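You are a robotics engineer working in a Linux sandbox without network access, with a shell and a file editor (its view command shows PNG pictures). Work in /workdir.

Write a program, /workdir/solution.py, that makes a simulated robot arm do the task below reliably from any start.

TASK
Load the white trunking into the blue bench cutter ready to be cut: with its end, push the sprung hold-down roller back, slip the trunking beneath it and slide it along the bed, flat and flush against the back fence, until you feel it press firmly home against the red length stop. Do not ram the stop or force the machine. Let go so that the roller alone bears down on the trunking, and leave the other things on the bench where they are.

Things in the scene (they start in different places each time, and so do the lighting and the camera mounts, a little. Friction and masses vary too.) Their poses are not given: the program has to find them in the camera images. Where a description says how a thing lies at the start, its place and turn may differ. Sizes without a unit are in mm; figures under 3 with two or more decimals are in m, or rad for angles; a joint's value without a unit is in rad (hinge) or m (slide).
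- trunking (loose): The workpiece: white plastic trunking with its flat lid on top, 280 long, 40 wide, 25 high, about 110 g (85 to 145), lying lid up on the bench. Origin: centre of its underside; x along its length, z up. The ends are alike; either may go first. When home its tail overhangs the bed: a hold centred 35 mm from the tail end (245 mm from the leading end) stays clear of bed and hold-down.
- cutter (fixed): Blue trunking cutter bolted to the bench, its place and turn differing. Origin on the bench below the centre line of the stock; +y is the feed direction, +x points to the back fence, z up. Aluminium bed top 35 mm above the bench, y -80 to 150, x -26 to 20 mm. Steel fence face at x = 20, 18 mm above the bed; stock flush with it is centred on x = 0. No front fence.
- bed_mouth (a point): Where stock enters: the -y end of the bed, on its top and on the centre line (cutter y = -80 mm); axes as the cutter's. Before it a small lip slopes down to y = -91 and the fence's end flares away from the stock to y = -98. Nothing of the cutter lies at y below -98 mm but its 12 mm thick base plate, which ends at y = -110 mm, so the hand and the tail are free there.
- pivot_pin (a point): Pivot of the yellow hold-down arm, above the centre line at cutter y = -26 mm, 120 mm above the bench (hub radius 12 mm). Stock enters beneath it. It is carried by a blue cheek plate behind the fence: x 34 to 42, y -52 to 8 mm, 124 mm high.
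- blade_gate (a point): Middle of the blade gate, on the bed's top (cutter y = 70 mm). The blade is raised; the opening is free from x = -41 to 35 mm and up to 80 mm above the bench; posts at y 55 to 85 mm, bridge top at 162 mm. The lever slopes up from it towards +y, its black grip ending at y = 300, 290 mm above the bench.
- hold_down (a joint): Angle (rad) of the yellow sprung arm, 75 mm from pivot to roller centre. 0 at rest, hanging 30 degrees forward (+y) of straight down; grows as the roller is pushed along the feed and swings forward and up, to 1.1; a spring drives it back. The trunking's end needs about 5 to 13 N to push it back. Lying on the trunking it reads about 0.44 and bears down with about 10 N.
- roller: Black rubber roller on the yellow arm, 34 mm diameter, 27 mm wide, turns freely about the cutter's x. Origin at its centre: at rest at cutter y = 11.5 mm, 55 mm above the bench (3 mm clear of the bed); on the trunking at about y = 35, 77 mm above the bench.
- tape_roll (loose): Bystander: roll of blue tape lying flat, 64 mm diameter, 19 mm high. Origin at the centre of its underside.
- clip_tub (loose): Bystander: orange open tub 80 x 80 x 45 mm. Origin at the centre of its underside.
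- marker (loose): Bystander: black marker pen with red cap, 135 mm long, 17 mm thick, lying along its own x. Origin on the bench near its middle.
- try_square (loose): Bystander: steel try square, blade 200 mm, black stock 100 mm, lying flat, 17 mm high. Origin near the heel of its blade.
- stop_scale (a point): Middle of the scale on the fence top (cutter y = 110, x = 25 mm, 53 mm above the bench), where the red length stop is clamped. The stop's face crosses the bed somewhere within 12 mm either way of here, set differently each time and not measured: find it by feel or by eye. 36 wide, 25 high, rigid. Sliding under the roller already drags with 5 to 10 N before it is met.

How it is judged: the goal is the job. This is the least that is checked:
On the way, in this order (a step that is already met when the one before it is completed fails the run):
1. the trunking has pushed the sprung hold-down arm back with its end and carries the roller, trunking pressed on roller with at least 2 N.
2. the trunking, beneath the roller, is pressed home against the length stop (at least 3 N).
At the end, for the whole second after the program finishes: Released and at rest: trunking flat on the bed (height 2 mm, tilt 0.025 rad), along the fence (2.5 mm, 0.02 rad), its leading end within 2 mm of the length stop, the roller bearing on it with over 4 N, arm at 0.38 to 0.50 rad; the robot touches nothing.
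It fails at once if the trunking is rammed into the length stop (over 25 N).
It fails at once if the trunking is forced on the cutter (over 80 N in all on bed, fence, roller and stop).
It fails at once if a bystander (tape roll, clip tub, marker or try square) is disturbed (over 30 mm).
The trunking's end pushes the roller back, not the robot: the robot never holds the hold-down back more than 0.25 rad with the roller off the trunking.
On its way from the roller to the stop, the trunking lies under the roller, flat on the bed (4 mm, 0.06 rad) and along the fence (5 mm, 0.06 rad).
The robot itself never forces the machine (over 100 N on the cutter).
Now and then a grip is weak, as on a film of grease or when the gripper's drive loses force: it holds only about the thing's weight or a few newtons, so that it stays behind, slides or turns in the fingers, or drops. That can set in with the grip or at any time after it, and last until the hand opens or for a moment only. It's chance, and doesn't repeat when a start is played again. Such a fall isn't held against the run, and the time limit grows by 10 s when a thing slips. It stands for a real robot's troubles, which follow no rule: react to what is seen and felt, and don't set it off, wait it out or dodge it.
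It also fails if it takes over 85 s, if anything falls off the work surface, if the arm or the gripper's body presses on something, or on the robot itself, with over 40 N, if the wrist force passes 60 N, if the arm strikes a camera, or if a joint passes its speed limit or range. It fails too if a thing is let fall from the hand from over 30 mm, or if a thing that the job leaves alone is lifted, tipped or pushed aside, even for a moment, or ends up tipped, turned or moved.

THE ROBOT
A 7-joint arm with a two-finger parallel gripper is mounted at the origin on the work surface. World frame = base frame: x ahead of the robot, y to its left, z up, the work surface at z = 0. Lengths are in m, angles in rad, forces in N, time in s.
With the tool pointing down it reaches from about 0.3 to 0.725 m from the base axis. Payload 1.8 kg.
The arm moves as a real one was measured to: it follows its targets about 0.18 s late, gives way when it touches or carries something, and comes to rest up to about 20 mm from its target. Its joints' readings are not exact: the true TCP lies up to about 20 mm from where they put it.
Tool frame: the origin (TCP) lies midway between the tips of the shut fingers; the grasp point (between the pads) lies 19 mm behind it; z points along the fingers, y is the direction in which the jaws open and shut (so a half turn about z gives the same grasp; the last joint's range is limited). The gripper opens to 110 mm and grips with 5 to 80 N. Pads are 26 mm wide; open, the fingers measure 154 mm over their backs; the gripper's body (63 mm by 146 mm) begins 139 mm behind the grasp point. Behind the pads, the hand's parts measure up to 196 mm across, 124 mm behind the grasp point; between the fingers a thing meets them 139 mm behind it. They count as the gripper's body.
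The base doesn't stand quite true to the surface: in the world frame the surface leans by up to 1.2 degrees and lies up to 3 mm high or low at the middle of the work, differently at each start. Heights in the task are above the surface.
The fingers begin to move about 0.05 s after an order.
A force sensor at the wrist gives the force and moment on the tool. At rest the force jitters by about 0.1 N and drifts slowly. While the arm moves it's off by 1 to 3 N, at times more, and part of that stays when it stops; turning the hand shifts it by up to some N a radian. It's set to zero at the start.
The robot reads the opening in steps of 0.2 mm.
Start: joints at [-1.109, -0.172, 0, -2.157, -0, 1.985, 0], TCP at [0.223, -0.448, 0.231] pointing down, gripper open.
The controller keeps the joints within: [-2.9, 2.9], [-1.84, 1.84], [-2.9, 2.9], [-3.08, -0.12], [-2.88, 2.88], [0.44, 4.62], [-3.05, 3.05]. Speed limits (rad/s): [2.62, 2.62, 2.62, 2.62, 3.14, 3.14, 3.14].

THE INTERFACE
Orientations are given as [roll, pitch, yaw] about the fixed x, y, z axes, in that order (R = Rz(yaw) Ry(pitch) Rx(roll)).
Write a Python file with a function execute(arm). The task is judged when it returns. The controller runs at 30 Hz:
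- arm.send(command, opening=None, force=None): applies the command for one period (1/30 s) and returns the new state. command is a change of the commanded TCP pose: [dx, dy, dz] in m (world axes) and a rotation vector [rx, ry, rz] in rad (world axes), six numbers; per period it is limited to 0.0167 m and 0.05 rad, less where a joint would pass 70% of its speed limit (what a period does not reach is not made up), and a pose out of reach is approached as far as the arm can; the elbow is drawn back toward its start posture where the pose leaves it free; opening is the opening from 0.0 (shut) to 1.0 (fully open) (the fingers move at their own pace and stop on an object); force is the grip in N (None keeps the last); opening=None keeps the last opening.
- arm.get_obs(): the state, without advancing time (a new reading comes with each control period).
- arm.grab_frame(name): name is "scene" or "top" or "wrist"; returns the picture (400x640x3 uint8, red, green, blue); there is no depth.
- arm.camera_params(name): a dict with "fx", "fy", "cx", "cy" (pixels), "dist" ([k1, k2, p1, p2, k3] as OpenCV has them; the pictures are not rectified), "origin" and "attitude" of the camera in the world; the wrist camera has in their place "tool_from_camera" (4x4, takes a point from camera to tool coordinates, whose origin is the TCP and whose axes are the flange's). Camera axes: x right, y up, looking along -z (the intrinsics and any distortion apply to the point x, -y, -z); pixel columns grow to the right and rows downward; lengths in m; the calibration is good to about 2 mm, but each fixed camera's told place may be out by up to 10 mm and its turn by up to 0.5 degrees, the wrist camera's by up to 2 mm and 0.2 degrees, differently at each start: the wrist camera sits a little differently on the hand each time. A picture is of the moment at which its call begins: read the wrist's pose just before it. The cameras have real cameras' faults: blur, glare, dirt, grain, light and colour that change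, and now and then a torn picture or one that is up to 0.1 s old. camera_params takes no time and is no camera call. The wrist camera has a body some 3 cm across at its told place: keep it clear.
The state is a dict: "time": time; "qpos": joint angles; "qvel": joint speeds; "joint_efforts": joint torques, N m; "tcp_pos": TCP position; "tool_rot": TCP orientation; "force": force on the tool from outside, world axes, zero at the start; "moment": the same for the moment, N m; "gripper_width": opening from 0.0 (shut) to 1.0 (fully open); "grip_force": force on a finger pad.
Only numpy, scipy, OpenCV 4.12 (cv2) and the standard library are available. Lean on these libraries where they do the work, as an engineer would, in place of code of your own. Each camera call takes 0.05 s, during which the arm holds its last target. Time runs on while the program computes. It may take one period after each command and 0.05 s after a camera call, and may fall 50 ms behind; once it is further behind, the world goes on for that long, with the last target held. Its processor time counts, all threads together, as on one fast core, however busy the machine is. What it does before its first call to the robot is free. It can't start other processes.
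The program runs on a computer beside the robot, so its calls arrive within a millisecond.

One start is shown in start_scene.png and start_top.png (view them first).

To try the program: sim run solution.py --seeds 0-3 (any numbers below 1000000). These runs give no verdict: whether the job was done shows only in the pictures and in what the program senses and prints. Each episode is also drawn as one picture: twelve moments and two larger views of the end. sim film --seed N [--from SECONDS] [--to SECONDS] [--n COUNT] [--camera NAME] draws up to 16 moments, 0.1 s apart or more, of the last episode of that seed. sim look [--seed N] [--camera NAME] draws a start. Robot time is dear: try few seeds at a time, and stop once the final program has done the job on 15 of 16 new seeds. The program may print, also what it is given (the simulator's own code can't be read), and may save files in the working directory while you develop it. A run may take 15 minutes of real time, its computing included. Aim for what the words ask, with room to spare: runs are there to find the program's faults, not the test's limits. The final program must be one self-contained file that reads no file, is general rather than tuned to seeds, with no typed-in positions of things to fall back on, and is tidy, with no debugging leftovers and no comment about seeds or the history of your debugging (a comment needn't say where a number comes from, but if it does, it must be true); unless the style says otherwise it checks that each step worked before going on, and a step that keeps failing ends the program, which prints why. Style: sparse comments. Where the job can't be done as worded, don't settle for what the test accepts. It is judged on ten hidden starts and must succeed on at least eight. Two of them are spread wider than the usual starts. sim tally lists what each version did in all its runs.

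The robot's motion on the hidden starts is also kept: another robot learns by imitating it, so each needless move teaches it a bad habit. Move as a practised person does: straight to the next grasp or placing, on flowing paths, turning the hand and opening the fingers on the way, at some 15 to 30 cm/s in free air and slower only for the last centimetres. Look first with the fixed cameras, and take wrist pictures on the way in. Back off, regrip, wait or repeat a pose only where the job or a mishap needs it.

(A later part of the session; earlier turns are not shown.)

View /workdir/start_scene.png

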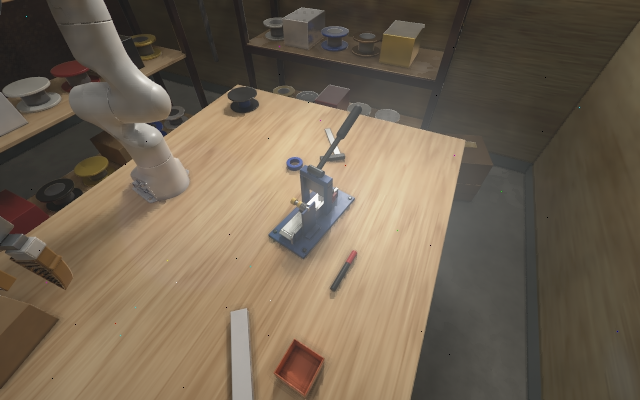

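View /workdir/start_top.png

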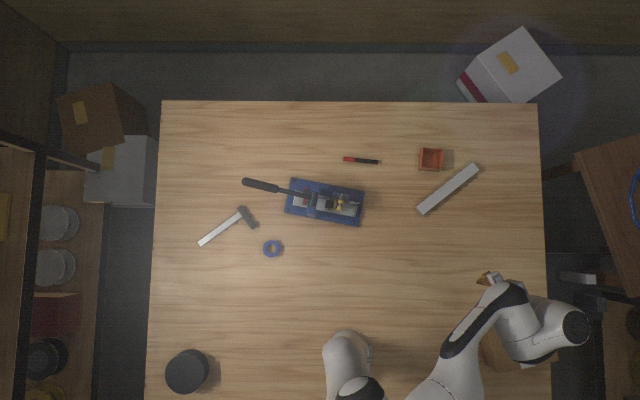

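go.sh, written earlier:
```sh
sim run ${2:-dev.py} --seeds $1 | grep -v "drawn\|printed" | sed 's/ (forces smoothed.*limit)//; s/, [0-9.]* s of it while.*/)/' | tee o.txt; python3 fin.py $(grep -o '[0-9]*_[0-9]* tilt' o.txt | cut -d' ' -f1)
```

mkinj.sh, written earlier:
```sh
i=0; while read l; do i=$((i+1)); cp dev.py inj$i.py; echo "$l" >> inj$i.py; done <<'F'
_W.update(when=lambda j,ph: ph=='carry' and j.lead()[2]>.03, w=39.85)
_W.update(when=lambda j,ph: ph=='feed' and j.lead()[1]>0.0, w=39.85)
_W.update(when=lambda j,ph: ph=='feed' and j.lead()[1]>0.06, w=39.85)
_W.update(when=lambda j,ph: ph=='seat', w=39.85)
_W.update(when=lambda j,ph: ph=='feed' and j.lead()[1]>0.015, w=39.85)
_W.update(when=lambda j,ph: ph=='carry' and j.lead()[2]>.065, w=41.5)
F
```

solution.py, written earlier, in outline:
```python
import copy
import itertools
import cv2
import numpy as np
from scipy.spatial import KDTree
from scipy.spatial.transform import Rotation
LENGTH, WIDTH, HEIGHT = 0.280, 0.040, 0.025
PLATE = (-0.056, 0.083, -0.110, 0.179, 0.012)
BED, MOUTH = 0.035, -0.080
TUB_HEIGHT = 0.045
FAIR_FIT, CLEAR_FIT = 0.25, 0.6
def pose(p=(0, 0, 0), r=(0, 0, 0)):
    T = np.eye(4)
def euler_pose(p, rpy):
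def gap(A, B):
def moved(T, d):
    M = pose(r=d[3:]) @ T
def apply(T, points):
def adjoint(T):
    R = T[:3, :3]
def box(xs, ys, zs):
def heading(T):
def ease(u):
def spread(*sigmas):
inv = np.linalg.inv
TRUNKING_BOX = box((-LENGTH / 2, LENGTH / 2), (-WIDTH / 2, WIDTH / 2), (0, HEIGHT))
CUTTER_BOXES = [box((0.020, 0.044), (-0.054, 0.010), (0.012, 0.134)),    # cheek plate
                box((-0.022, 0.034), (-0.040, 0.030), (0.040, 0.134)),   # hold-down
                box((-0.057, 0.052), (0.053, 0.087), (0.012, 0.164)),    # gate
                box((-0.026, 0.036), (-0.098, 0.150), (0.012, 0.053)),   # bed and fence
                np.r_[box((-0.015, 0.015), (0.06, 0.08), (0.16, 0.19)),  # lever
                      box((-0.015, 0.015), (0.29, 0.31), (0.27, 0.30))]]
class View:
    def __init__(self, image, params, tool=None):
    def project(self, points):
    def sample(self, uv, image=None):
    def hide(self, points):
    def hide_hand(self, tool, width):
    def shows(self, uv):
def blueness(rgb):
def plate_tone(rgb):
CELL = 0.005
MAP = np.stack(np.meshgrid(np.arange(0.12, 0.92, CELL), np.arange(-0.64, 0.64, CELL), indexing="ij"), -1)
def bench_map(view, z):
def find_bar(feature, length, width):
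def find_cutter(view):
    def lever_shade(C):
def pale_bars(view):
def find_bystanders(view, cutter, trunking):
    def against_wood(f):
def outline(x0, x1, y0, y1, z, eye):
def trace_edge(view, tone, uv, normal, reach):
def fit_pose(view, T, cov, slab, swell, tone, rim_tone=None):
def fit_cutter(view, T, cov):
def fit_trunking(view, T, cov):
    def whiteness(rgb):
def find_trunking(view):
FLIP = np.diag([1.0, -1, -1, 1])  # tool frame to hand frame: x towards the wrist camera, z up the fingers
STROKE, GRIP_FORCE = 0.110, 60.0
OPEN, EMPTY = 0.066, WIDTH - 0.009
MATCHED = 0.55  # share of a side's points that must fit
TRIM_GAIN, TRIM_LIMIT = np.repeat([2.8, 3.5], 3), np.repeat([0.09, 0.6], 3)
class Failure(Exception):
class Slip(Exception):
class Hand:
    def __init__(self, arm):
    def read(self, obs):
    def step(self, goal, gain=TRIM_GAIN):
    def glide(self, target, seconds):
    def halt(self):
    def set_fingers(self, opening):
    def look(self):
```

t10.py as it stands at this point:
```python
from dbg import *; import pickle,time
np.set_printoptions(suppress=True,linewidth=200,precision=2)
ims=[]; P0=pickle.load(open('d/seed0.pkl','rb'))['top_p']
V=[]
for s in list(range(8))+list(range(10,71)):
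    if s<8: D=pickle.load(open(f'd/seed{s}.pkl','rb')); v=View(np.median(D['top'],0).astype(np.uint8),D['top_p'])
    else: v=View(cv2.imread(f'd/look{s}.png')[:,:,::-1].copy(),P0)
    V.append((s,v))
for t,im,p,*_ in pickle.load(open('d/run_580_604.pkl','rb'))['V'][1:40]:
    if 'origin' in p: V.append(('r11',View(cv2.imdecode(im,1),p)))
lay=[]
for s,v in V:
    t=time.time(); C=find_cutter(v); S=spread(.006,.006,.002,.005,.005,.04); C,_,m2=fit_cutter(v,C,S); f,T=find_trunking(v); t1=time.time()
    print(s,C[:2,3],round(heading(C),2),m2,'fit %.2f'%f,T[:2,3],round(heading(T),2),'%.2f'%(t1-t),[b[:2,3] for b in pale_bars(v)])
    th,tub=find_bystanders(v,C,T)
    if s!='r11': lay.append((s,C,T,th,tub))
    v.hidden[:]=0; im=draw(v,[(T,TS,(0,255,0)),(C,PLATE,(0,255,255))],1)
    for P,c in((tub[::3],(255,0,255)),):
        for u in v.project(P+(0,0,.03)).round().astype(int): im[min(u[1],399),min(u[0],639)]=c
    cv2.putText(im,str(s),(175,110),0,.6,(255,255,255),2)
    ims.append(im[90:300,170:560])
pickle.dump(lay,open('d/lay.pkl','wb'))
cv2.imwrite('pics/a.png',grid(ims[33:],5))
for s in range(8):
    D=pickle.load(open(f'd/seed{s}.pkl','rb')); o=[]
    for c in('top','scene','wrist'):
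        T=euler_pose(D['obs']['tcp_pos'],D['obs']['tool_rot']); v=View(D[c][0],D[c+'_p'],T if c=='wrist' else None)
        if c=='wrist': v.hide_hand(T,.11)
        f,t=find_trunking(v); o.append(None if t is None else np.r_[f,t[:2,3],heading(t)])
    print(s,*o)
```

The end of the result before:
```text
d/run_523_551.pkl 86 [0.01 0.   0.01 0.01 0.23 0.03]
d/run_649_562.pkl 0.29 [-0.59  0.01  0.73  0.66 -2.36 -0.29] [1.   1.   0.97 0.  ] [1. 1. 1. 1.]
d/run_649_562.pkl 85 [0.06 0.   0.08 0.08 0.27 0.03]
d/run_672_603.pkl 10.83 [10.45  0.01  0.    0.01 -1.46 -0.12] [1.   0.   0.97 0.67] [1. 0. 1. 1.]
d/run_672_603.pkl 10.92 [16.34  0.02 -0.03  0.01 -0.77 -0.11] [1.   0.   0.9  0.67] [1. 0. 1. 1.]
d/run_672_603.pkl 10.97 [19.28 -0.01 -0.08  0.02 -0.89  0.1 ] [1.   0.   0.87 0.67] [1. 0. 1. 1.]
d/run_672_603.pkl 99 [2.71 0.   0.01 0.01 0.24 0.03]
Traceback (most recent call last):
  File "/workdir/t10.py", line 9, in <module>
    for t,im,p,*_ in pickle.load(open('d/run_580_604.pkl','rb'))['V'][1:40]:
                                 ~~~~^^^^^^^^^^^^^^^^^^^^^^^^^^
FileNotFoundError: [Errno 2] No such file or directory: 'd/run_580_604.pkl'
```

```bash
cd /workdir && sed -i '/run_580_604/,+1d' t10.py && python3 t10.py | grep -v "fit 1.00" | cut -c1-150; sh mkinj.sh; for p in "2 36" "3 37" "4 40" "5 41"; do set -- $p; sh go.sh $2 inj$1.py; cp pics/a.png pics/e$1.png; done; python3 -c "
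import cv2,numpy as np; cv2.imwrite('pics/a.png',np.hstack([cv2.imread(f'pics/e{i}.png') for i in (2,3,4,5)]))"
```

View /workdir/pics/a.png

```text
59 [0.66 0.07] -0.08 [1.   1.   1.   0.83] fit 0.92 [ 0.59 -0.41] 3.01 0.18 [array([ 0.58, -0.41]), array([ 0.18, -0.49]), array([0.43, 0.47])]
0 [ 1.    0.49 -0.34  2.85] [ 0.5   0.49 -0.34  2.85] [ 0.45  0.5  -0.35  2.87]
1 [ 1.    0.59 -0.22  2.43] [ 1.    0.6  -0.23  2.43] None
2 [ 1.    0.44 -0.19  2.59] [ 1.    0.43 -0.19  2.59] None
3 [ 1.    0.45 -0.37  2.61] [ 0.5   0.46 -0.36  2.61] [ 0.5   0.46 -0.37  2.65]
4 [ 1.    0.51 -0.13  2.62] [ 0.5   0.5  -0.12  2.63] [ 0.33  0.51 -0.15  2.66]
5 [ 1.    0.53 -0.38  1.05] [ 1.    0.53 -0.39  1.07] [ 0.84  0.53 -0.4   1.08]
6 [ 1.    0.46 -0.27  0.96] [ 1.    0.46 -0.27  0.96] [ 1.    0.46 -0.28  0.97]
7 [ 1.    0.52 -0.36  1.83] [ 0.5   0.52 -0.36  1.83] [ 1.    0.52 -0.38  1.86]
seed 36: ran (26.61 s)
  peaks: {'wrist_N': 17.27, 'joint_speed': 0.44}
    inject at 9.08 [ 3.  2. 33.]
    Gripping the trunking again: it moved in the fingers.
    The trunking is home against the stop.
    526_495 tilt 0.20 reach@0.3 close@3.0 carry@3.2 seat@5.5 feed@6.9 set_down@9.5 search@11.8 reach@12.9 close@14.8 seat@15.1 feed@16.4 unload@22.6 let_go@22.9 withdraw@23.2
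1 run
526_495 lead [  1.3 114.9] mid x 0.1 yaw -9 | pressed y 114.3 push end 15.6 drag 8.6 padx [-1.2  1.2] padz [33.4 37.1] Fx -3.9 Fz -2.6..2.5 v90 34 T 24.0
seed 37: ran (23.62 s)
  peaks: {'wrist_N': 16.43, 'joint_speed': 0.46}
    Gripping the trunking again: it left the fingers.
    inject at 14.68 [ 4. 61. 41.]
    Gripping the trunking again: it moved in the fingers.
    The trunking is home against the stop.
    436_580 tilt 0.36 reach@0.3 close@3.6 carry@3.9 search@4.6 reach@5.7 close@7.6 carry@7.8 seat@9.9 feed@11.3 let_go@15.1 shift_grip@15.5 close@16.5 feed@16.8 unload@19.9 let_go@20.2 withdraw@20.6
1 run
436_580 lead [ -0.6 104.4] mid x -0.3 yaw 2 | pressed y 104.5 push end 15.2 drag 7.2 padx [-0.6  1.1] padz [35.7 38.1] Fx -3.9 Fz -0.8..5.2 v90 44 T 21.4
seed 40: ran (25.57 s)
  peaks: {'wrist_N': 17.44, 'joint_speed': 0.53}
    inject at 5.63 [ 10. -90.  74.]
    Gripping the trunking again: it moved in the fingers.
    The trunking is home against the stop.
    471_573 tilt 0.36 reach@0.3 close@3.5 carry@3.8 seat@5.6 set_down@6.0 search@9.0 reach@10.1 close@11.9 carry@12.2 seat@13.5 feed@14.8 unload@21.9 let_go@22.3 withdraw@22.6
1 run
471_573 lead [ -0.9 113.4] mid x -1.0 yaw -0 | pressed y 114.1 push end 17.1 drag 14.2 padx [-1.9 -0.9] padz [36.2 40.3] Fx -2.3 Fz -3.2..6.3 v90 40 T 23.4
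seed 41: ran (34.95 s)
  peaks: {'wrist_N': 15.68, 'joint_speed': 0.47}
    Gripping the trunking again: it left the fingers.
    inject at 14.79 [ 5. 16. 35.]
    Gripping the trunking again: it moved in the fingers.
    The trunking is home against the stop.
    456_667 tilt 0.36 reach@0.3 close@5.1 carry@5.3 search@6.0 reach@7.1 close@9.1 carry@9.4 seat@10.7 feed@12.0 unload@15.1 search@15.3 reach@19.0 close@22.4 seat@22.7 feed@24.0 unload@31.0 let_go@31.3 withdraw@31.7
1 run
456_667 lead [  0.7 117.3] mid x 0.1 yaw -4 | pressed y 116.9 push end 14.4 drag 7.9 padx [-0.9  1.9] padz [29.8 37.3] Fx -4.6 Fz -4.5..1.8 v90 28 T 32.4
```

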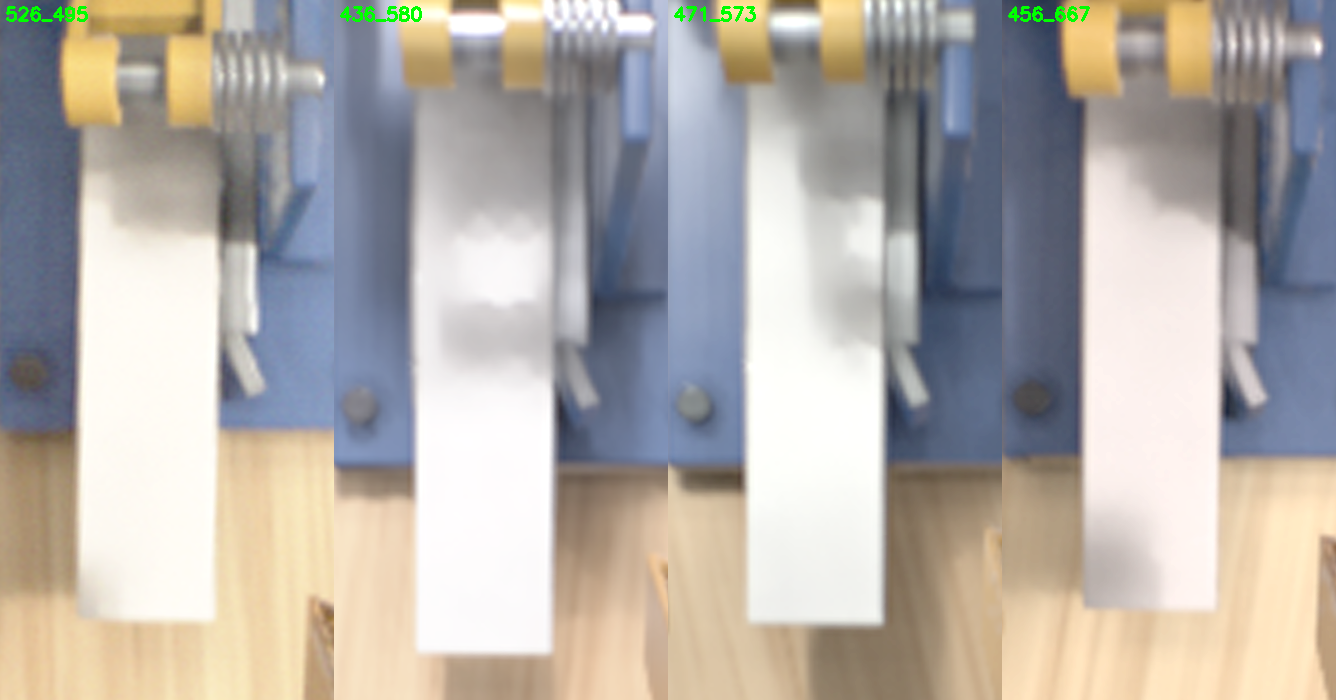

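```bash
cd /workdir && python3 an.py 456_667 l 5.2 6.1 4 | cut -c1-50,110-230; python3 an.py 436_580 l 3.8 4.7 4 | cut -c1-50,110-230; python3 an.py 456_667 l 14.4 15.6 2 | cut -c1-50,110-230; python3 an.py 456_667 l 22.3 31.4 6 | cut -c1-50,110-230; python3 an.py 526_495 l 9 12 4 | cut -c1-50,110-230;  python3 an.py 471_573 l 5.5 9.2 4 | cut -c1-50,110-230; python3 an.py 456_667 v 14.7 22.7 1; sim film --seed 41 --from 14.5 --to 24 --n 16
```

View /workdir/pics/a.png

```text
t ph | lead xyz, rot(pitch,roll,yaw) | err goal | 
 5.22 close   -88.2 -204.5    9.6   -56    2 -293  |    0.4  -0.4  -0.1 |  -0.85  0.33  0.01 w37.4 g60 s0.0 l0.0 pad -159.5  23.3
 5.41 carry   -87.9 -204.5    4.2   -77    2 -292  |    0.2  -0.6  -0.3 |  -0.87  0.35 -0.02 w37.4 g25 s0.0 l0.0 pad -159.0  23.1
 5.74 carry   -86.0 -207.0   10.5   -88   -9 -290  |   -0.5  -0.1  -0.8 |  -0.72  0.41  0.02 w38.9 g5 s0.0 l0.0 pad -156.5  31.7
 6.03 searc   -88.2 -204.5    9.6   -56    2 -293  |    0.4  -0.3   0.7 |  -0.66  0.38  0.01 w3.6 g0 s0.0 l0.0 pad -159.5  23.3
t ph | lead xyz, rot(pitch,roll,yaw) | err goal | 
 3.86 carry   118.6 -152.0   -6.1   -15    2-1011  |   -0.5  -0.6  -0.8 |  -0.46  0.83 -0.02 w37.4 g60 s0.0 l0.0 pad  -90.7  -2.7
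 4.09 carry   118.7 -153.4   -5.8   -16   -1-1014  |   -0.5  -0.0  -0.7 |  -0.34  0.79  0.00 w39.6 g2 s0.0 l0.0 pad  -91.0  -2.6
 4.42 carry   118.0 -157.2    7.6   -31   -9 -999  |   -0.6   0.1  -1.7 |  -0.29  0.86  0.03 w38.9 g2 s0.0 l0.0 pad  -89.8  12.9
 4.66 searc   117.0 -154.5    1.9     4  -14-1016  |   -1.4   0.6   1.6 |  -0.17  0.90  0.09 w11.2 g0 s0.0 l0.0 pad  -92.9  -0.6
t ph | lead xyz, rot(pitch,roll,yaw) | err goal | 
14.43 feed      4.6    4.8   32.9   -10    1  -14  |   -2.7 -11.2   0.8 |  -4.26  0.95  0.77 w35.0 g60 s1.0 l2.0 pad    1.1  35.5
14.54 feed      4.5    8.2   33.0   -10    1  -14  |   -2.7 -12.2   1.1 |  -4.43  1.01  0.79 w35.0 g60 s1.0 l2.0 pad    1.1  35.4
14.61 feed      4.6    9.7   33.3   -10    1  -14  |   -3.0 -13.2   1.9 |  -4.67  1.12  0.86 w35.0 g60 s1.0 l2.0 pad    1.2  35.9
14.72 feed      5.0   13.2   34.6   -10   -1  -15  |   -3.0 -12.9   1.2 |  -4.68  1.05  0.82 w35.0 g60 s1.0 l2.0 pad    1.3  37.0
14.79 feed      5.1   16.4   35.5    -7   -1  -16  |   -2.7 -12.2   0.7 |  -4.59  1.00  0.81 w35.0 g60 s1.0 l2.0 pad    1.2  37.3
14.96 feed      7.8   30.3   39.3    12    0  -24  |   -3.2  -4.5   1.9 |  -2.10  1.00  0.52 w39.8 g2 s1.0 l2.0 pad    1.9  36.4
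15.12 unloa     7.2   55.8   44.5    35    8  -23  |   -1.5  -2.8   0.6 |  -1.50  0.53  0.29 w39.8 g1 s0.0 l0.0 pad    1.5  35.8
15.29 searc   -99.9 -200.2   -7.7    -8   27 -252  |   -0.6  -0.6   0.8 |  -0.89  0.10  0.05 w41.5 g0 s0.0 l0.0 pad -161.5  -4.9
15.36 searc   -99.9 -200.2   -7.7    -8   27 -252  |   -1.1  -1.6   0.8 |  -0.98  0.12  0.06 w59.8 g0 s0.0 l0.0 pad -161.5  -4.9
15.43 searc   -99.9 -200.2   -7.7    -8   27 -252  |   -0.0  -0.1   0.7 |  -0.92  0.02  0.02 w78.9 g0 s0.0 l0.0 pad -161.5  -4.9
15.49 searc   -99.9 -200.2   -7.7    -8   27 -252  |    0.6  -0.3   0.3 |  -0.91  0.02 -0.01 w84.3 g0 s0.0 l0.0 pad -161.5  -4.9
15.56 searc   -99.9 -200.2   -7.7    -8   27 -252  |    0.9   0.1   0.8 |  -0.90  0.03 -0.03 w85.5 g0 s0.0 l0.0 pad -161.5  -4.9
t ph | lead xyz, rot(pitch,roll,yaw) | err goal | 
22.30 reach     0.9  -56.1   29.5   140   13   -2  |   -0.1  -0.0  -0.4 |  -1.02  0.05  0.01 w66.1 g0 s0.0 l0.0 pad    0.3  -4.9
22.50 close     0.9  -56.1   29.5   140   13   -2  |    0.1  -0.2  -0.0 |  -1.03  0.05  0.03 w56.8 g0 s0.0 l0.0 pad    0.3  -4.9
22.75 seat     -1.4  -57.1   28.2   138   13   -3  |   -0.2   0.1  -0.7 |  -1.04  0.09  0.04 w36.4 g60 s0.0 l0.0 pad   -2.3  -5.8
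23.05 seat      1.4  -59.1   27.1   127    4   -0  |   -1.5  -0.2  -0.6 |  -0.89  0.50  0.60 w36.4 g60 s0.0 l0.0 pad    1.3  -4.3
23.30 seat      0.6  -59.0   27.2    66  -16   15  |   -0.7  -1.1   0.0 |  -1.11  0.29  0.27 w36.4 g60 s0.0 l0.0 pad    4.5  10.9
23.60 seat     -1.1  -46.5   36.5     5  -14   10  |    0.5   1.0   0.0 |  -0.85  0.11  0.01 w36.4 g60 s0.0 l0.0 pad    1.5  35.1
23.85 seat     -4.7  -41.5   36.9     1   -9    4  |   -0.1  -0.1  -0.6 |  -0.91  0.11  0.02 w36.4 g60 s0.0 l0.0 pad   -3.6  36.8
24.15 feed     -7.6  -40.6   35.6    -0   -2   -4  |   -0.1  -0.1  -1.2 |  -1.00  0.09  0.03 w36.4 g60 s0.0 l2.0 pad   -8.4  35.6
24.40 feed     -4.8  -34.8   35.2    -2    3   -7  |   -0.1   0.0  -1.3 |  -0.94  0.08  0.03 w36.4 g60 s0.0 l2.0 pad   -6.5  35.7
24.70 feed     -0.8  -24.4   32.8    -7    6   -7  |   -0.4   0.0  -0.9 |  -0.97  0.16  0.15 w36.4 g60 s0.2 l2.0 pad   -2.5  34.5
24.95 feed     -0.4  -19.0   32.1    -9    7   -7  |   -0.2  -0.1  -0.7 |  -0.94  0.13  0.10 w36.4 g60 s1.0 l2.0 pad   -2.1  34.4
25.25 feed      0.3  -15.7   34.3    -6    5  -11  |   -0.7  -0.5  -1.2 |  -1.12  0.36  0.36 w36.4 g60 s1.0 l2.0 pad   -2.4  35.9
25.50 feed      0.8  -11.1   36.0    -1    3  -13  |   -1.1  -0.5  -1.2 |  -1.21  0.50  0.49 w36.4 g60 s1.0 l2.0 pad   -2.4  36.3
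25.80 feed      1.4   -5.8   36.6     1    0  -10  |   -1.8  -0.8  -1.1 |  -1.26  0.64  0.65 w36.4 g60 s1.0 l2.0 pad   -1.2  36.4
26.05 feed      1.4   -5.2   35.4    -4   -4   -9  |   -2.8  -3.6  -1.0 |  -1.94  0.94  0.83 w36.4 g60 s1.0 l2.0 pad   -0.9  36.4
26.35 feed      3.4   -5.0   33.3   -14   -8  -14  |   -4.1  -8.8  -1.0 |  -3.64  1.43  1.22 w36.4 g60 s0.9 l2.0 pad   -0.2  36.6
26.60 feed      3.8   -3.1   33.2   -15   -7  -15  |   -4.3  -9.9  -0.7 |  -3.89  1.52  1.31 w36.4 g60 s0.6 l2.0 pad    0.0  36.9
26.90 feed      3.7    5.1   32.3   -11    0  -14  |   -4.0 -11.0  -1.4 |  -4.25  1.36  1.26 w36.4 g60 s0.3 l2.0 pad    0.3  35.0
27.15 feed      3.7   17.8   34.3    -2    4  -14  |   -3.8 -10.4  -1.8 |  -4.32  1.30  1.26 w36.4 g60 s-0.0 l2.0 pad    0.2  34.9
27.45 feed      3.6   36.8   37.1     5    3  -15  |   -3.4  -8.8  -1.3 |  -3.74  1.15  1.19 w36.4 g60 s-0.2 l1.9 pad    0.0  35.7
27.70 feed      3.6   55.0   38.6    12    4  -14  |   -2.5  -7.0  -2.5 |  -3.40  0.93  1.07 w36.4 g60 s-0.3 l1.8 pad    0.2  35.7
28.00 feed      3.4   62.2   35.9     5    2  -15  |   -3.1  -8.1  -2.0 |  -3.70  1.08  1.16 w36.4 g60 s-0.2 l1.5 pad   -0.5  34.6
28.25 feed      3.5   66.7   35.5    -1   -1  -17  |   -2.9  -8.7  -2.3 |  -3.84  1.09  1.15 w36.4 g60 s-0.2 l1.1 pad   -0.7  35.6
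28.55 feed      3.4   79.2   34.7    -2   -0  -17  |   -2.7  -7.8  -3.5 |  -3.64  1.00  1.07 w36.4 g60 s-0.2 l0.7 pad   -0.7  35.3
28.80 feed      3.2   87.9   33.9     1    1  -16  |   -2.5  -7.9  -3.0 |  -3.60  0.89  1.05 w36.4 g60 s-0.2 l-0.2 pad   -0.8  33.6
29.10 feed      2.9   95.6   33.1     3    2  -15  |   -2.8  -7.4  -3.4 |  -3.54  0.90  1.05 w36.4 g60 s-0.1 l-1.1 pad   -0.8  32.3
29.35 feed      2.9  100.5   33.1     2    2  -15  |   -2.9  -7.4  -3.8 |  -3.47  0.92  1.06 w36.4 g60 s-0.0 l-2.2 pad   -0.8  32.5
29.65 feed      2.8  105.9   32.0     2    1  -15  |   -2.7  -7.5  -3.6 |  -3.43  0.95  1.08 w36.4 g60 s-0.0 l-3.4 pad   -0.8  31.6
29.90 feed      2.8  110.2   30.9     2    1  -14  |   -2.8  -7.2  -3.8 |  -3.34  0.93  1.09 w36.4 g60 s0.1 l-4.0 pad   -0.7  30.5
30.20 feed      2.8  116.6   30.8     1    1  -15  |   -3.1  -6.7  -3.8 |  -3.24  0.97  1.11 w36.4 g60 s0.1 l-4.0 pad   -0.9  30.6
30.45 feed      3.2  116.9   29.4    -2   -1  -16  |   -3.4  -8.5  -4.2 |  -3.80  1.16  1.21 w36.4 g60 s0.0 l-4.0 pad   -0.8  30.0
30.75 feed      3.9  116.9   28.4    -6   -3  -17  |   -4.3 -12.3  -4.0 |  -5.05  1.52  1.47 w36.4 g60 s-0.1 l-4.0 pad   -0.4  29.9
31.00 unloa     4.2  116.9   27.6    -9   -5  -19  |   -4.5 -14.6  -4.1 |  -5.69  1.62  1.52 w36.4 g60 s0.0 l0.0 pad   -0.5  29.9
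31.20 unloa     3.3  116.2   26.7   -10   -3  -20  |   -0.3  -4.1  -3.8 |  -2.24  0.21  0.78 w36.4 g60 s0.0 l0.0 pad   -1.8  29.1
31.40 let_g     0.9  116.3   29.2     0   -0  -13  |    0.2   0.0   0.1 |  -0.62  0.04 -0.00 w65.1 g0 s0.0 l0.0 pad   -2.4  29.2
t ph | lead xyz, rot(pitch,roll,yaw) | err goal | 
 9.00 feed      2.5   -0.6   33.4   -15   -2  -13  |   -1.8  -8.3  -0.2 |  -3.19  0.70  0.55 w37.4 g60 s1.0 l2.0 pad   -0.6  37.2
 9.28 feed      6.5   13.0   34.9     1    4  -20  |   -1.9  -3.0   0.3 |  -1.31  0.80  0.26 w39.8 g1 s1.0 l2.0 pad    1.6  34.8
 9.57 set_d     7.1   40.7   39.1    20   12  -16  |   -1.0  -2.0   1.0 |  -1.16  0.36  0.14 w39.8 g1 s0.0 l0.0 pad    3.1  34.1
 9.70 set_d     8.0   45.4   40.0    25   13  -17  |   -0.3  -1.2   0.1 |  -1.03  0.24  0.10 w39.8 g1 s0.0 l0.0 pad    3.7  33.8
 9.83 set_d     8.6   44.3   40.2    26   13  -21  |    0.0   0.3   0.5 |  -0.44  0.06  0.03 w39.8 g1 s0.0 l0.0 pad    3.2  33.8
 9.97 set_d     8.8   38.9   39.6    25   13  -31  |    0.2   0.1   0.3 |  -0.51  0.04 -0.00 w39.8 g1 s0.0 l0.0 pad    1.2  33.5
10.10 set_d     9.7   30.4   39.3    23   13  -44  |    0.2  -0.5   0.2 |  -0.61  0.07  0.02 w39.8 g1 s0.0 l0.0 pad   -1.2  33.8
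10.23 set_d     9.5   25.0   39.4    21   10  -47  |    0.1  -0.7   0.7 |  -0.62  0.08  0.01 w39.8 g1 s0.0 l0.0 pad   -2.2  34.2
10.37 set_d     8.7   23.6   38.3    22    9  -42  |    0.0   0.3   0.5 |  -0.56  0.06 -0.00 w39.8 g1 s0.0 l0.0 pad   -1.7  32.9
10.50 set_d     7.7   23.3   35.6    24   10  -33  |   -0.0   0.1   0.5 |  -0.53  0.07  0.00 w39.8 g1 s0.0 l0.0 pad   -0.5  29.8
10.63 set_d     6.7   22.9   32.0    26   12  -25  |   -1.3  -0.3   2.4 |  -0.33  0.50  0.12 w39.8 g1 s0.0 l0.0 pad    0.5  25.7
10.77 set_d     5.4   22.2   28.9    25   14  -19  |   -1.4   0.3   2.8 |  -0.21  0.52  0.13 w39.8 g1 s0.0 l0.0 pad    0.5  22.6
10.90 set_d     4.5   21.7   26.6    25   17  -16  |   -1.1   0.3   2.9 |  -0.21  0.46  0.13 w39.8 g1 s0.0 l0.0 pad    0.5  20.5
11.03 set_d     4.1   21.5   24.9    25   19  -15  |   -1.2   0.1   3.2 |  -0.24  0.41  0.11 w39.8 g1 s0.0 l0.0 pad    0.4  18.8
11.17 set_d     3.8   21.4   23.3    25   21  -14  |   -1.0   0.1   3.7 |  -0.25  0.36  0.09 w39.8 g1 s0.0 l0.0 pad    0.2  17.2
11.30 set_d     3.9   21.1   21.3    25   22  -14  |   -1.7   0.1   4.4 |  -0.14  0.57  0.14 w39.8 g2 s0.0 l0.0 pad    0.2  15.2
11.43 set_d     4.0   20.9   18.8    24   22  -15  |   -2.5   0.1   5.2 |  -0.03  0.87  0.24 w39.8 g2 s0.0 l0.0 pad    0.3  12.9
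11.57 set_d     4.1   20.6   16.2    24   22  -15  |   -3.1   0.4   6.2 |   0.13  1.19  0.29 w39.8 g3 s0.0 l0.0 pad    0.3  10.4
11.70 set_d     4.8   19.7   16.2    22   21  -15  |   -0.4   0.1   0.6 |  -0.47  0.20  0.11 w39.8 g2 s0.0 l0.0 pad    1.1  10.8
11.88 searc   103.6 -161.5    9.6    -3    2-1424  |   -0.3   0.5   0.4 |  -0.50  0.16  0.01 w59.8 g0 s0.0 l0.0 pad -140.7  10.3
t ph | lead xyz, rot(pitch,roll,yaw) | err goal | 
 5.52 carry    25.6  -98.0   74.7     0   -3  -83  |    0.8  -0.0  -1.9 |  -1.07  0.09 -0.04 w37.4 g60 s0.0 l0.0 pad    5.0  74.6
 5.75 seat      4.1  -86.7   74.1    -0   -2  -24  |   -0.1   0.3  -0.0 |  -0.92  0.04  0.02 w39.3 g5 s0.0 l0.0 pad   -1.8  74.2
 6.03 set_d     1.5  -86.0   74.7    -1   -5  -17  |    0.1  -0.5   0.3 |  -0.94  0.04 -0.02 w39.8 g1 s0.0 l0.0 pad   -2.7  75.0
 6.17 set_d     1.0  -87.0   74.5    -2   -5  -17  |    0.7   0.1  -0.1 |  -0.79  0.02 -0.03 w39.8 g1 s0.0 l0.0 pad   -3.1  74.9
 6.30 set_d    -2.3  -92.5   73.3    -5   -6  -13  |    0.2   0.5  -0.5 |  -0.80  0.01 -0.03 w39.8 g1 s0.0 l0.0 pad   -5.6  74.6
 6.43 set_d    -6.7 -103.0   74.4    -9   -7  -10  |    0.6  -0.3  -0.1 |  -0.85  0.10  0.02 w39.8 g0 s0.0 l0.0 pad   -9.1  76.7
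 6.57 set_d    -8.4 -117.0   77.7   -12  -10   -8  |   -0.3  -0.3   1.2 |  -0.80  0.10  0.02 w39.8 g0 s0.0 l0.0 pad  -10.5  80.6
 6.70 set_d    -7.4 -130.8   79.8   -12  -12   -9  |   -0.1  -1.2   1.8 |  -0.85  0.07  0.00 w39.8 g0 s0.0 l0.0 pad   -9.7  82.7
 6.83 set_d    -5.6 -140.8   79.3    -9  -12  -10  |    0.2  -1.3   1.7 |  -0.89  0.07 -0.00 w10.2 g0 s0.0 l0.0 pad   -8.0  81.5
 6.97 set_d    -3.4 -144.5   76.9    -5   -9  -10  |   -0.3  -1.0   0.9 |  -0.85  0.04 -0.04 w0.7 g0 s0.0 l0.0 pad   -5.8  78.2
 7.10 set_d    -3.4 -144.2   73.4     0   -4   -8  |    0.4  -0.8   1.4 |  -0.84  0.00 -0.00 w0.5 g0 s0.0 l0.0 pad   -5.4  73.4
 7.23 set_d    -6.8 -141.9   68.6     9    6   -4  |   -0.1  -0.5   1.4 |  -0.87  0.01 -0.03 w0.5 g0 s0.0 l0.0 pad   -7.8  66.4
 7.37 set_d    -9.7 -140.0   61.6    16   14   -0  |    0.2  -0.4   0.8 |  -0.85  0.04  0.01 w0.5 g0 s0.0 l0.0 pad   -9.8  57.7
 7.50 set_d    -8.4 -140.9   51.8    14   14    1  |    0.2  -0.6   0.8 |  -0.87  0.02  0.01 w0.5 g0 s0.0 l0.0 pad   -8.2  48.4
 7.63 set_d    -5.7 -142.6   42.5     8   10    1  |    0.3  -0.2   0.2 |  -0.88  0.01 -0.00 w0.5 g0 s0.0 l0.0 pad   -5.6  40.4
 7.77 set_d    -3.2 -144.2   35.2     3    7    0  |    0.2  -0.4   0.8 |  -0.87  0.00 -0.02 w0.5 g0 s0.0 l0.0 pad   -3.1  34.5
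 7.90 set_d    -1.8 -145.3   29.7    -2    3   -0  |   -0.0  -0.4   1.0 |  -0.86  0.01 -0.03 w0.5 g0 s0.0 l0.0 pad   -1.8  30.1
 8.03 set_d    -1.8 -145.6   25.2    -6    1   -0  |    0.1  -0.4   0.6 |  -0.83  0.03 -0.01 w0.5 g0 s0.0 l0.0 pad   -1.9  26.7
 8.17 set_d    -2.8 -145.2   21.6    -8    0   -1  |   -0.1  -0.6   0.7 |  -0.82  0.05  0.00 w0.5 g0 s0.0 l0.0 pad   -2.9  23.7
 8.30 set_d    -3.0 -144.1   19.4    -8   -2   -2  |    0.1  -0.7   1.0 |  -0.82  0.04 -0.01 w0.5 g0 s0.0 l0.0 pad   -3.5  21.3
 8.43 set_d    -2.3 -143.2   17.8    -6   -4   -4  |   -0.8  -1.1   2.8 |  -0.76  0.22  0.06 w0.5 g1 s0.0 l0.0 pad   -3.3  19.3
 8.57 set_d    -2.0 -143.1   17.7    -6   -5   -5  |   -1.4  -1.7   4.0 |  -0.78  0.49  0.17 w0.5 g2 s0.0 l0.0 pad   -3.1  19.0
 8.70 set_d    -1.8 -142.9   17.4    -5   -5   -5  |   -1.9  -2.2   6.0 |  -0.64  0.68  0.25 w0.5 g3 s0.0 l0.0 pad   -3.1  18.7
 8.83 set_d    -1.7 -143.1   17.4    -5   -6   -6  |   -2.1  -1.4   5.5 |  -0.46  0.72  0.25 w0.5 g3 s0.0 l0.0 pad   -3.0  18.7
 9.02 searc   222.3 -273.0    1.1    -7   -6 -797  |   -0.5  -0.9   2.2 |  -0.76  0.19  0.06 w1.9 g1 s0.0 l0.0 pad   45.6   2.1
 9.15 searc   222.3 -273.0    1.1    -7   -6 -797  |   -0.0  -0.1   0.2 |  -0.80  0.06 -0.00 w45.7 g0 s0.0 l0.0 pad   45.6   2.1
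14.79  T  -107.5   -1.6   10.2   359     5 m 1.0 0.0 1.0 1.0 | C   475.2  122.0   32.4  -53  -20  175 m 0.8 1.0 0.0 1.0
14.88  T  -105.0   -1.7   10.2   359     9 m 1.0 0.0 1.0 1.0 | C   475.3  122.1   32.5  -54  -20  175 m 0.8 1.0 0.0 0.9
14.96  T   -96.1   -1.9   10.2   358    12 m 1.0 0.0 1.0 1.0 | C   475.9  121.7   32.6  -54  -20  175 m 0.6 1.0 0.0 0.8
15.04  T   -83.0   -1.9   10.2   358    11 m 0.9 0.0 1.0 1.0
15.12  T   -83.0   -1.8   10.2   359    12 m 0.9 0.0 1.0 0.0
15.18  T   -83.0   -1.6   10.2   359    12 m 1.0 0.0 0.9 0.0
16.26  T   -63.2   -3.7  110.2   386    22 m 1.0 0.0 1.0 0.0 | C   479.0  119.6   36.6  -54  -21  173 m 1.0 1.0 0.0 0.5
16.31  T   -26.2   -3.0  146.1   372    25 m 0.8 1.0 1.0 0.0 T   -25.8   -3.0  146.2   370    25 m 0.8 0.8 1.0 0.0 T  -207.6  130.0  146.2   365   503 m 0.0 0.0 0.2 0.0 T  -128.9  139.2  146.7   363   593 m 0.2 0.3 0.2 0.0 T  -269.6    1.4  146.1   371   228 m 0.2 0.0 0.4 0.0 T  -257.9  -15.7  146.2   372   184 m 0.4 0.0 0.2 0.2
18.97  T  -365.4  326.7  226.1   -11   937 m 0.9 1.0 1.0 1.0
19.00  | C   479.0  119.6   36.6  -54  -21  173 m 0.0 0.0 0.0 0.0
19.28  | C   479.0  119.6   36.6  -54  -21  173 m 0.0 0.0 0.0 0.0
19.57  | C   479.0  119.6   36.6  -54  -21  173 m 0.0 0.0 0.0 0.0
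19.85  | C   479.0  119.6   36.6  -54  -21  173 m 0.0 0.0 0.0 0.0
20.13  T  -265.0  228.8  186.4   157   717 m 1.0 0.0 1.0 1.0 | C   479.0  119.6   36.6  -54  -21  173 m 0.0 0.0 0.0 0.0
20.42  T  -208.0  171.7  167.9   184   553 m 1.0 0.0 1.0 1.0 | C   479.0  119.6   36.6  -54  -21  173 m 0.0 0.0 0.0 0.0
20.70  T  -155.6  110.8  138.6   215   364 m 1.0 0.0 1.0 1.0 | C   471.4  115.3   33.0  -56  -19  177 m 0.9 0.0 0.0 0.9
20.98  T  -128.8   53.0  107.9   249   195 m 1.0 0.0 1.0 0.0 | C   472.3  115.9   30.2  -58  -17  175 m 0.6 1.0 0.0 0.8
21.27  T  -113.8   15.0   81.0   294    75 m 1.0 0.0 1.0 1.0 | C   472.4  115.5   32.0  -60  -19  173 m 0.9 1.0 0.0 0.8
21.55  T  -107.3    2.9   57.9   311    27 m 1.0 0.0 1.0 1.0 | C   472.8  117.0   30.3  -62  -21  173 m 1.0 1.0 0.0 0.5
21.83  T  -103.1    7.0   40.2   334     9 m 1.0 0.0 1.0 1.0 | C   471.9  116.4   30.7  -66  -25  172 m 1.0 1.0 0.0 1.0
22.12  T  -104.7    5.0   22.6   346     2 m 1.0 0.0 1.0 1.0 | C   471.6  117.5   29.6  -64  -25  174 m 1.0 1.0 0.0 1.0
22.60  T  -108.5   -1.7    9.4   354    -5 m 1.0 0.0 1.0 1.0
picture: /workdir/pics/part_4_41.png
```

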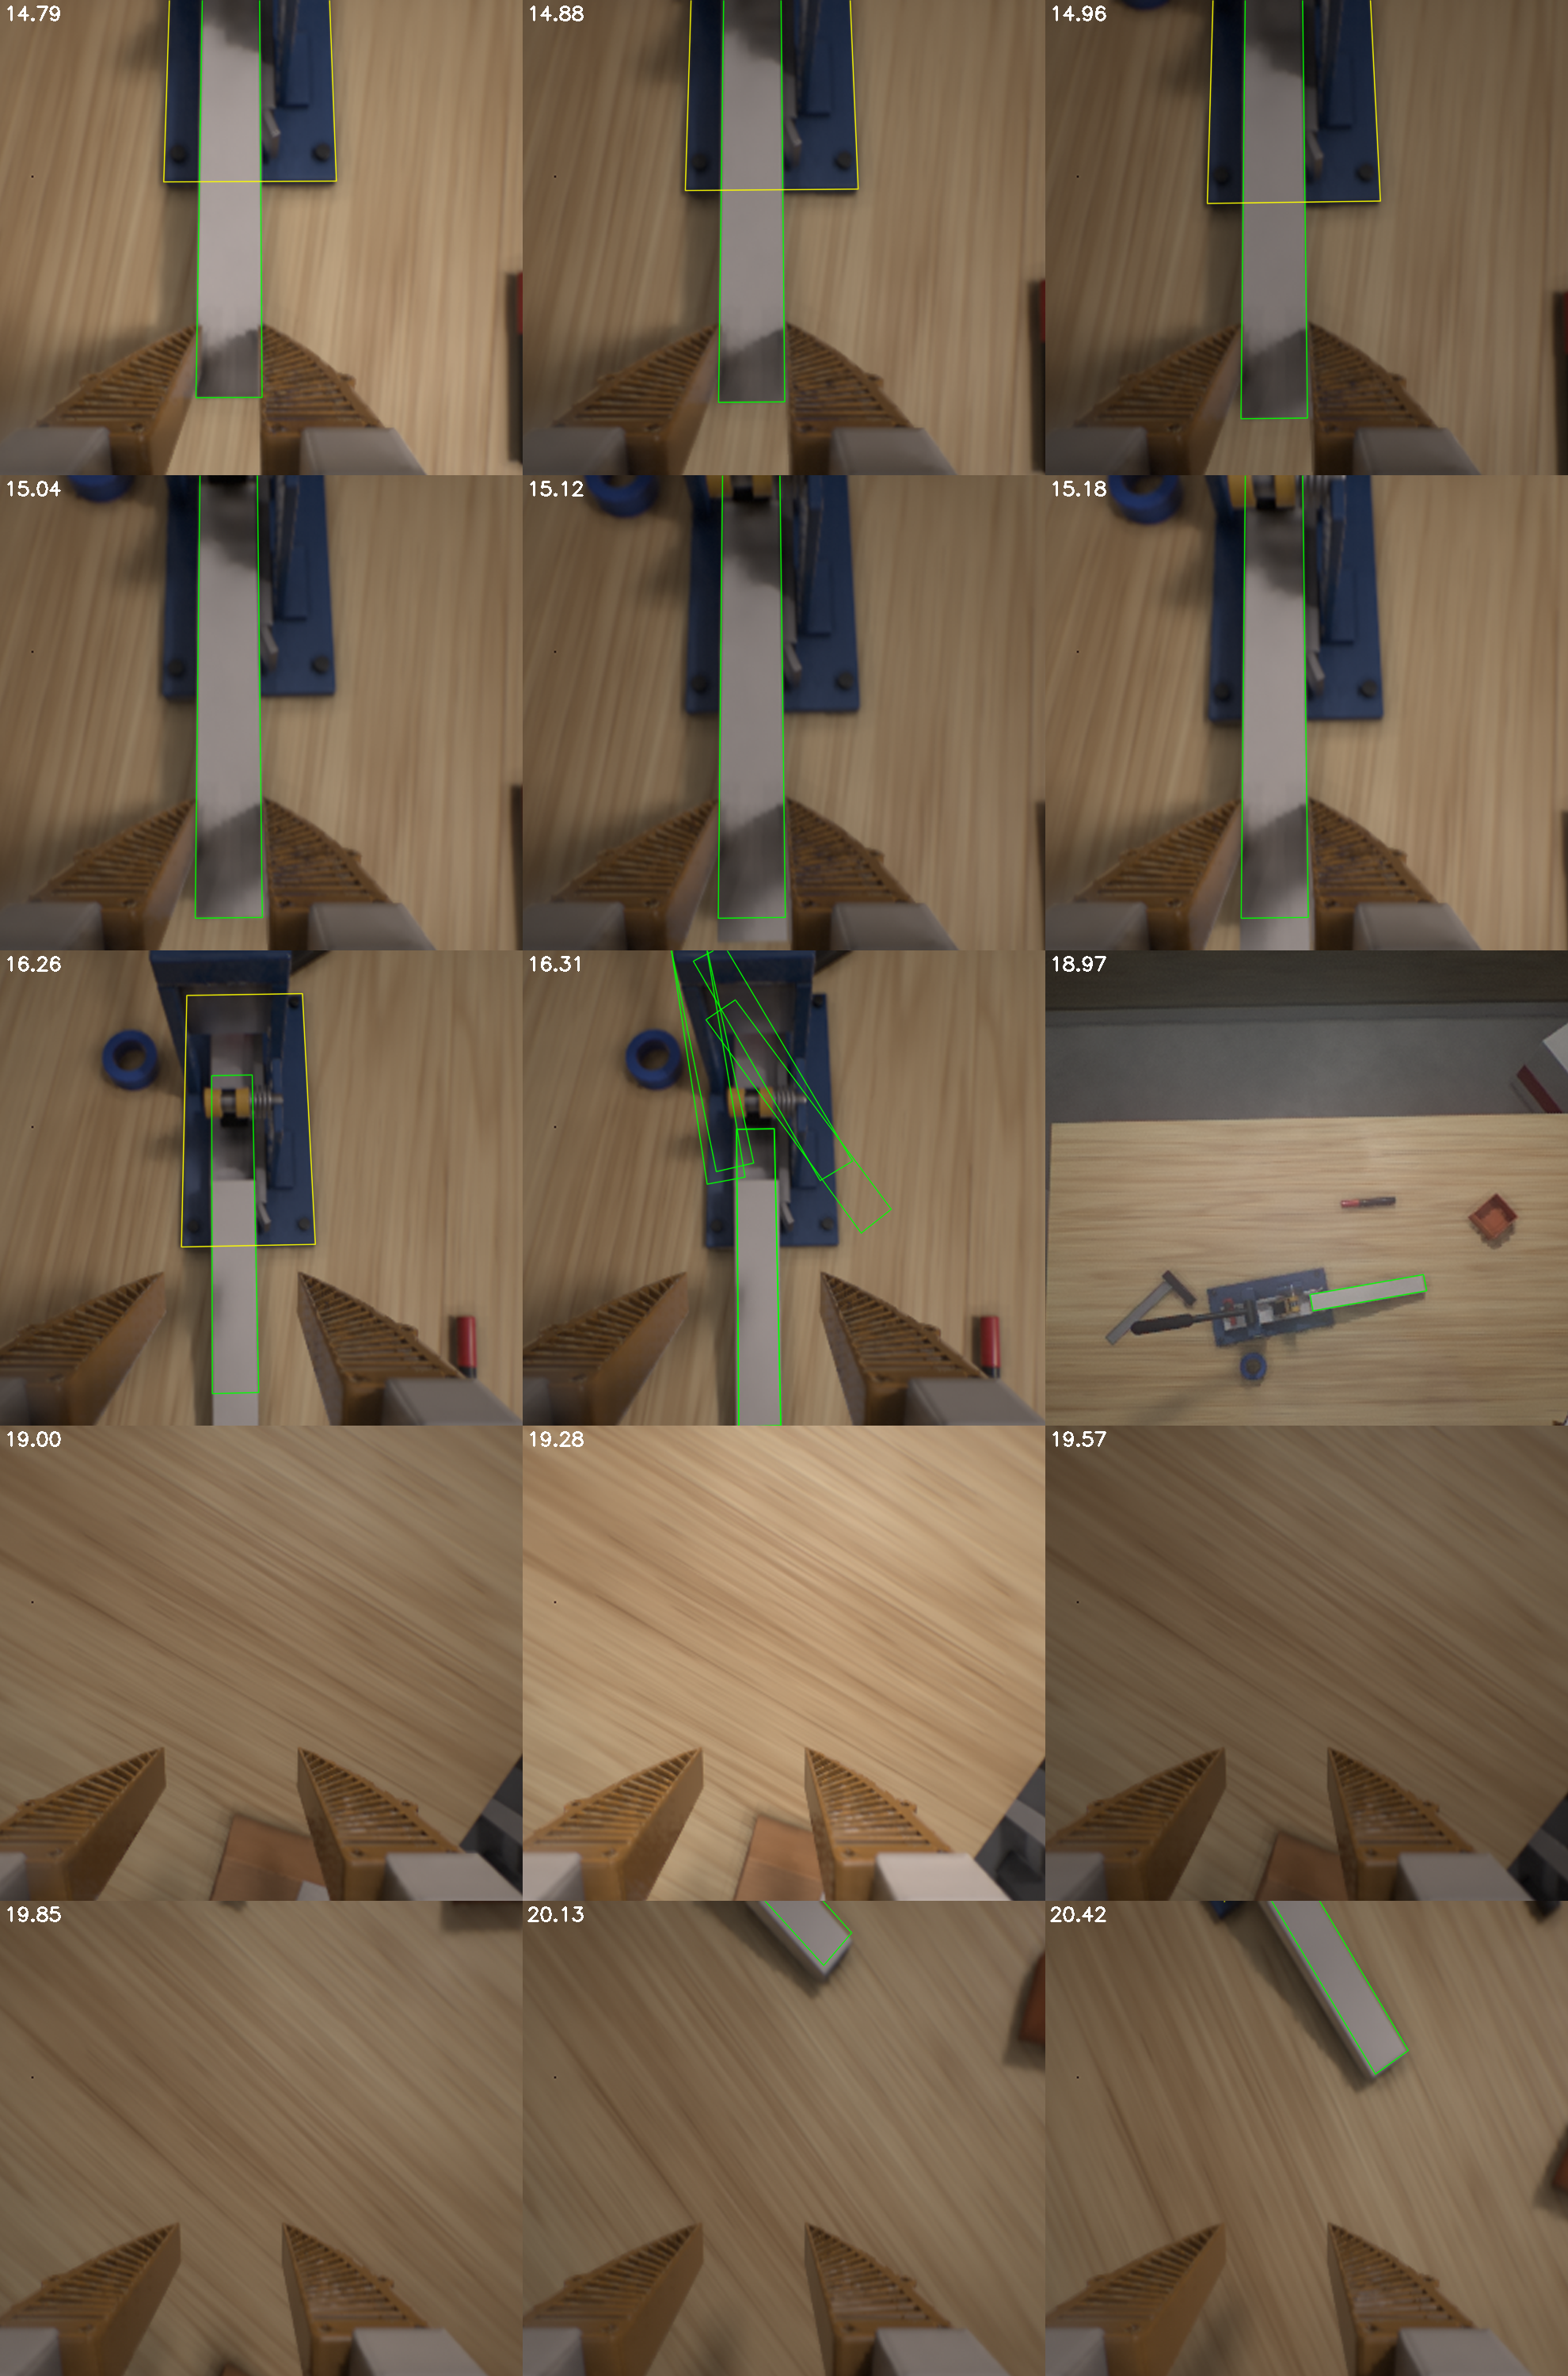

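```bash
cd /workdir && cat > hz.py <<'E'
from solution import *; import pickle,sys,glob
for f in sorted(glob.glob('d/run_*')):
  D=pickle.load(open(f,'rb')); L=D['L']; segs=[]
  for i,l in enumerate(L):
    if l['ph']=='feed':
      if L[i-1]['ph']!='feed': segs.append([])
      segs[-1].append(l)
  for s in segs:
    A=np.array([[ (inv(l['C'])@l['pose']@l['held']@LEAD)[1,3]*1e3,(inv(l['C'])@l['pose']@l['held']@pose((HOLD,0,0)))[2,3]*1e3,((l['o']['force']-l['tare'])@l['C'][:3,:3])[2],l['loc']['lift']*1e3] for l in s])
    o=''
    for y in (-25,10,35,55,75,95,200):
      m=abs(A[:,0]-min(y,A[:,0].max()))<6
      o+=' | %4.0f z%4.1f F%4.1f'%tuple(A[m].mean(0)[:3]) if m.any() else ' | '+' '*16
    g=inv(s[0]['held']@pose((HOLD,0,0)))
    print(f[6:13],o,'lift %.1f hz %.1f'%(A[-1,3],g[2,3]*1e3))
E
python3 hz.py
```

```text
436_580  |  -25 z38.1 F 0.5 |   11 z35.3 F 0.4 |   31 z36.5 F 0.2 |   55 z36.0 F-0.6 |   72 z37.6 F 1.1 |   72 z37.6 F 1.1 |   72 z37.6 F 1.1 lift 2.0 hz 10.1
436_580  |                  |                  |                  |                  |   74 z37.2 F 4.9 |   97 z37.4 F 3.9 |  103 z37.4 F 3.7 lift 3.1 hz 11.9
456_667  |  -24 z37.6 F 0.5 |   10 z36.1 F 1.2 |   30 z36.4 F 1.9 |   43 z35.9 F 1.2 |   43 z35.9 F 1.2 |   43 z35.9 F 1.2 |   43 z35.9 F 1.2 lift 2.0 hz 10.2
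456_667  |  -24 z34.7 F-0.9 |   10 z34.9 F-1.3 |   36 z35.8 F-1.3 |   57 z35.3 F-2.1 |   74 z35.7 F-2.6 |   96 z32.5 F-3.4 |  116 z30.2 F-4.1 lift -4.0 hz 9.4
471_573  |  -25 z35.5 F 0.4 |    9 z34.8 F 1.2 |   37 z40.1 F 2.3 |   55 z40.0 F 5.2 |   75 z39.5 F 6.3 |   97 z38.7 F 4.5 |  113 z37.1 F-2.2 lift 3.8 hz 8.9
523_551  |  -25 z37.6 F 0.7 |   10 z35.2 F 0.8 |   36 z36.2 F 0.7 |   55 z35.6 F 0.1 |   75 z36.1 F-0.5 |   95 z35.8 F-1.4 |  113 z35.6 F-2.1 lift -0.1 hz 8.0
526_495  |  -24 z39.7 F-0.0 |   10 z35.4 F 0.5 |   23 z33.4 F-0.1 |   23 z33.4 F-0.1 |   23 z33.4 F-0.1 |   23 z33.4 F-0.1 |   23 z33.4 F-0.1 lift 2.0 hz 7.1
526_495  |  -26 z35.3 F 0.4 |   10 z37.2 F 0.7 |   34 z35.8 F 0.7 |   55 z35.7 F 0.2 |   75 z35.8 F-0.3 |   96 z36.2 F-1.1 |  113 z36.2 F-2.1 lift 1.2 hz 7.3
649_562  |  -24 z38.1 F 0.4 |    8 z34.4 F 0.5 |   33 z37.7 F 0.4 |   54 z36.7 F 0.8 |   75 z35.7 F-0.3 |   98 z34.8 F-2.0 |  100 z34.8 F-2.2 lift 0.3 hz 10.2
672_603  |  -24 z37.4 F 0.6 |   10 z36.6 F 1.2 |   35 z37.4 F 2.0 |   56 z37.3 F 2.5 |   76 z37.0 F 2.9 |   97 z36.6 F 3.0 |  100 z36.6 F 3.0 lift 2.0 hz 5.7
```

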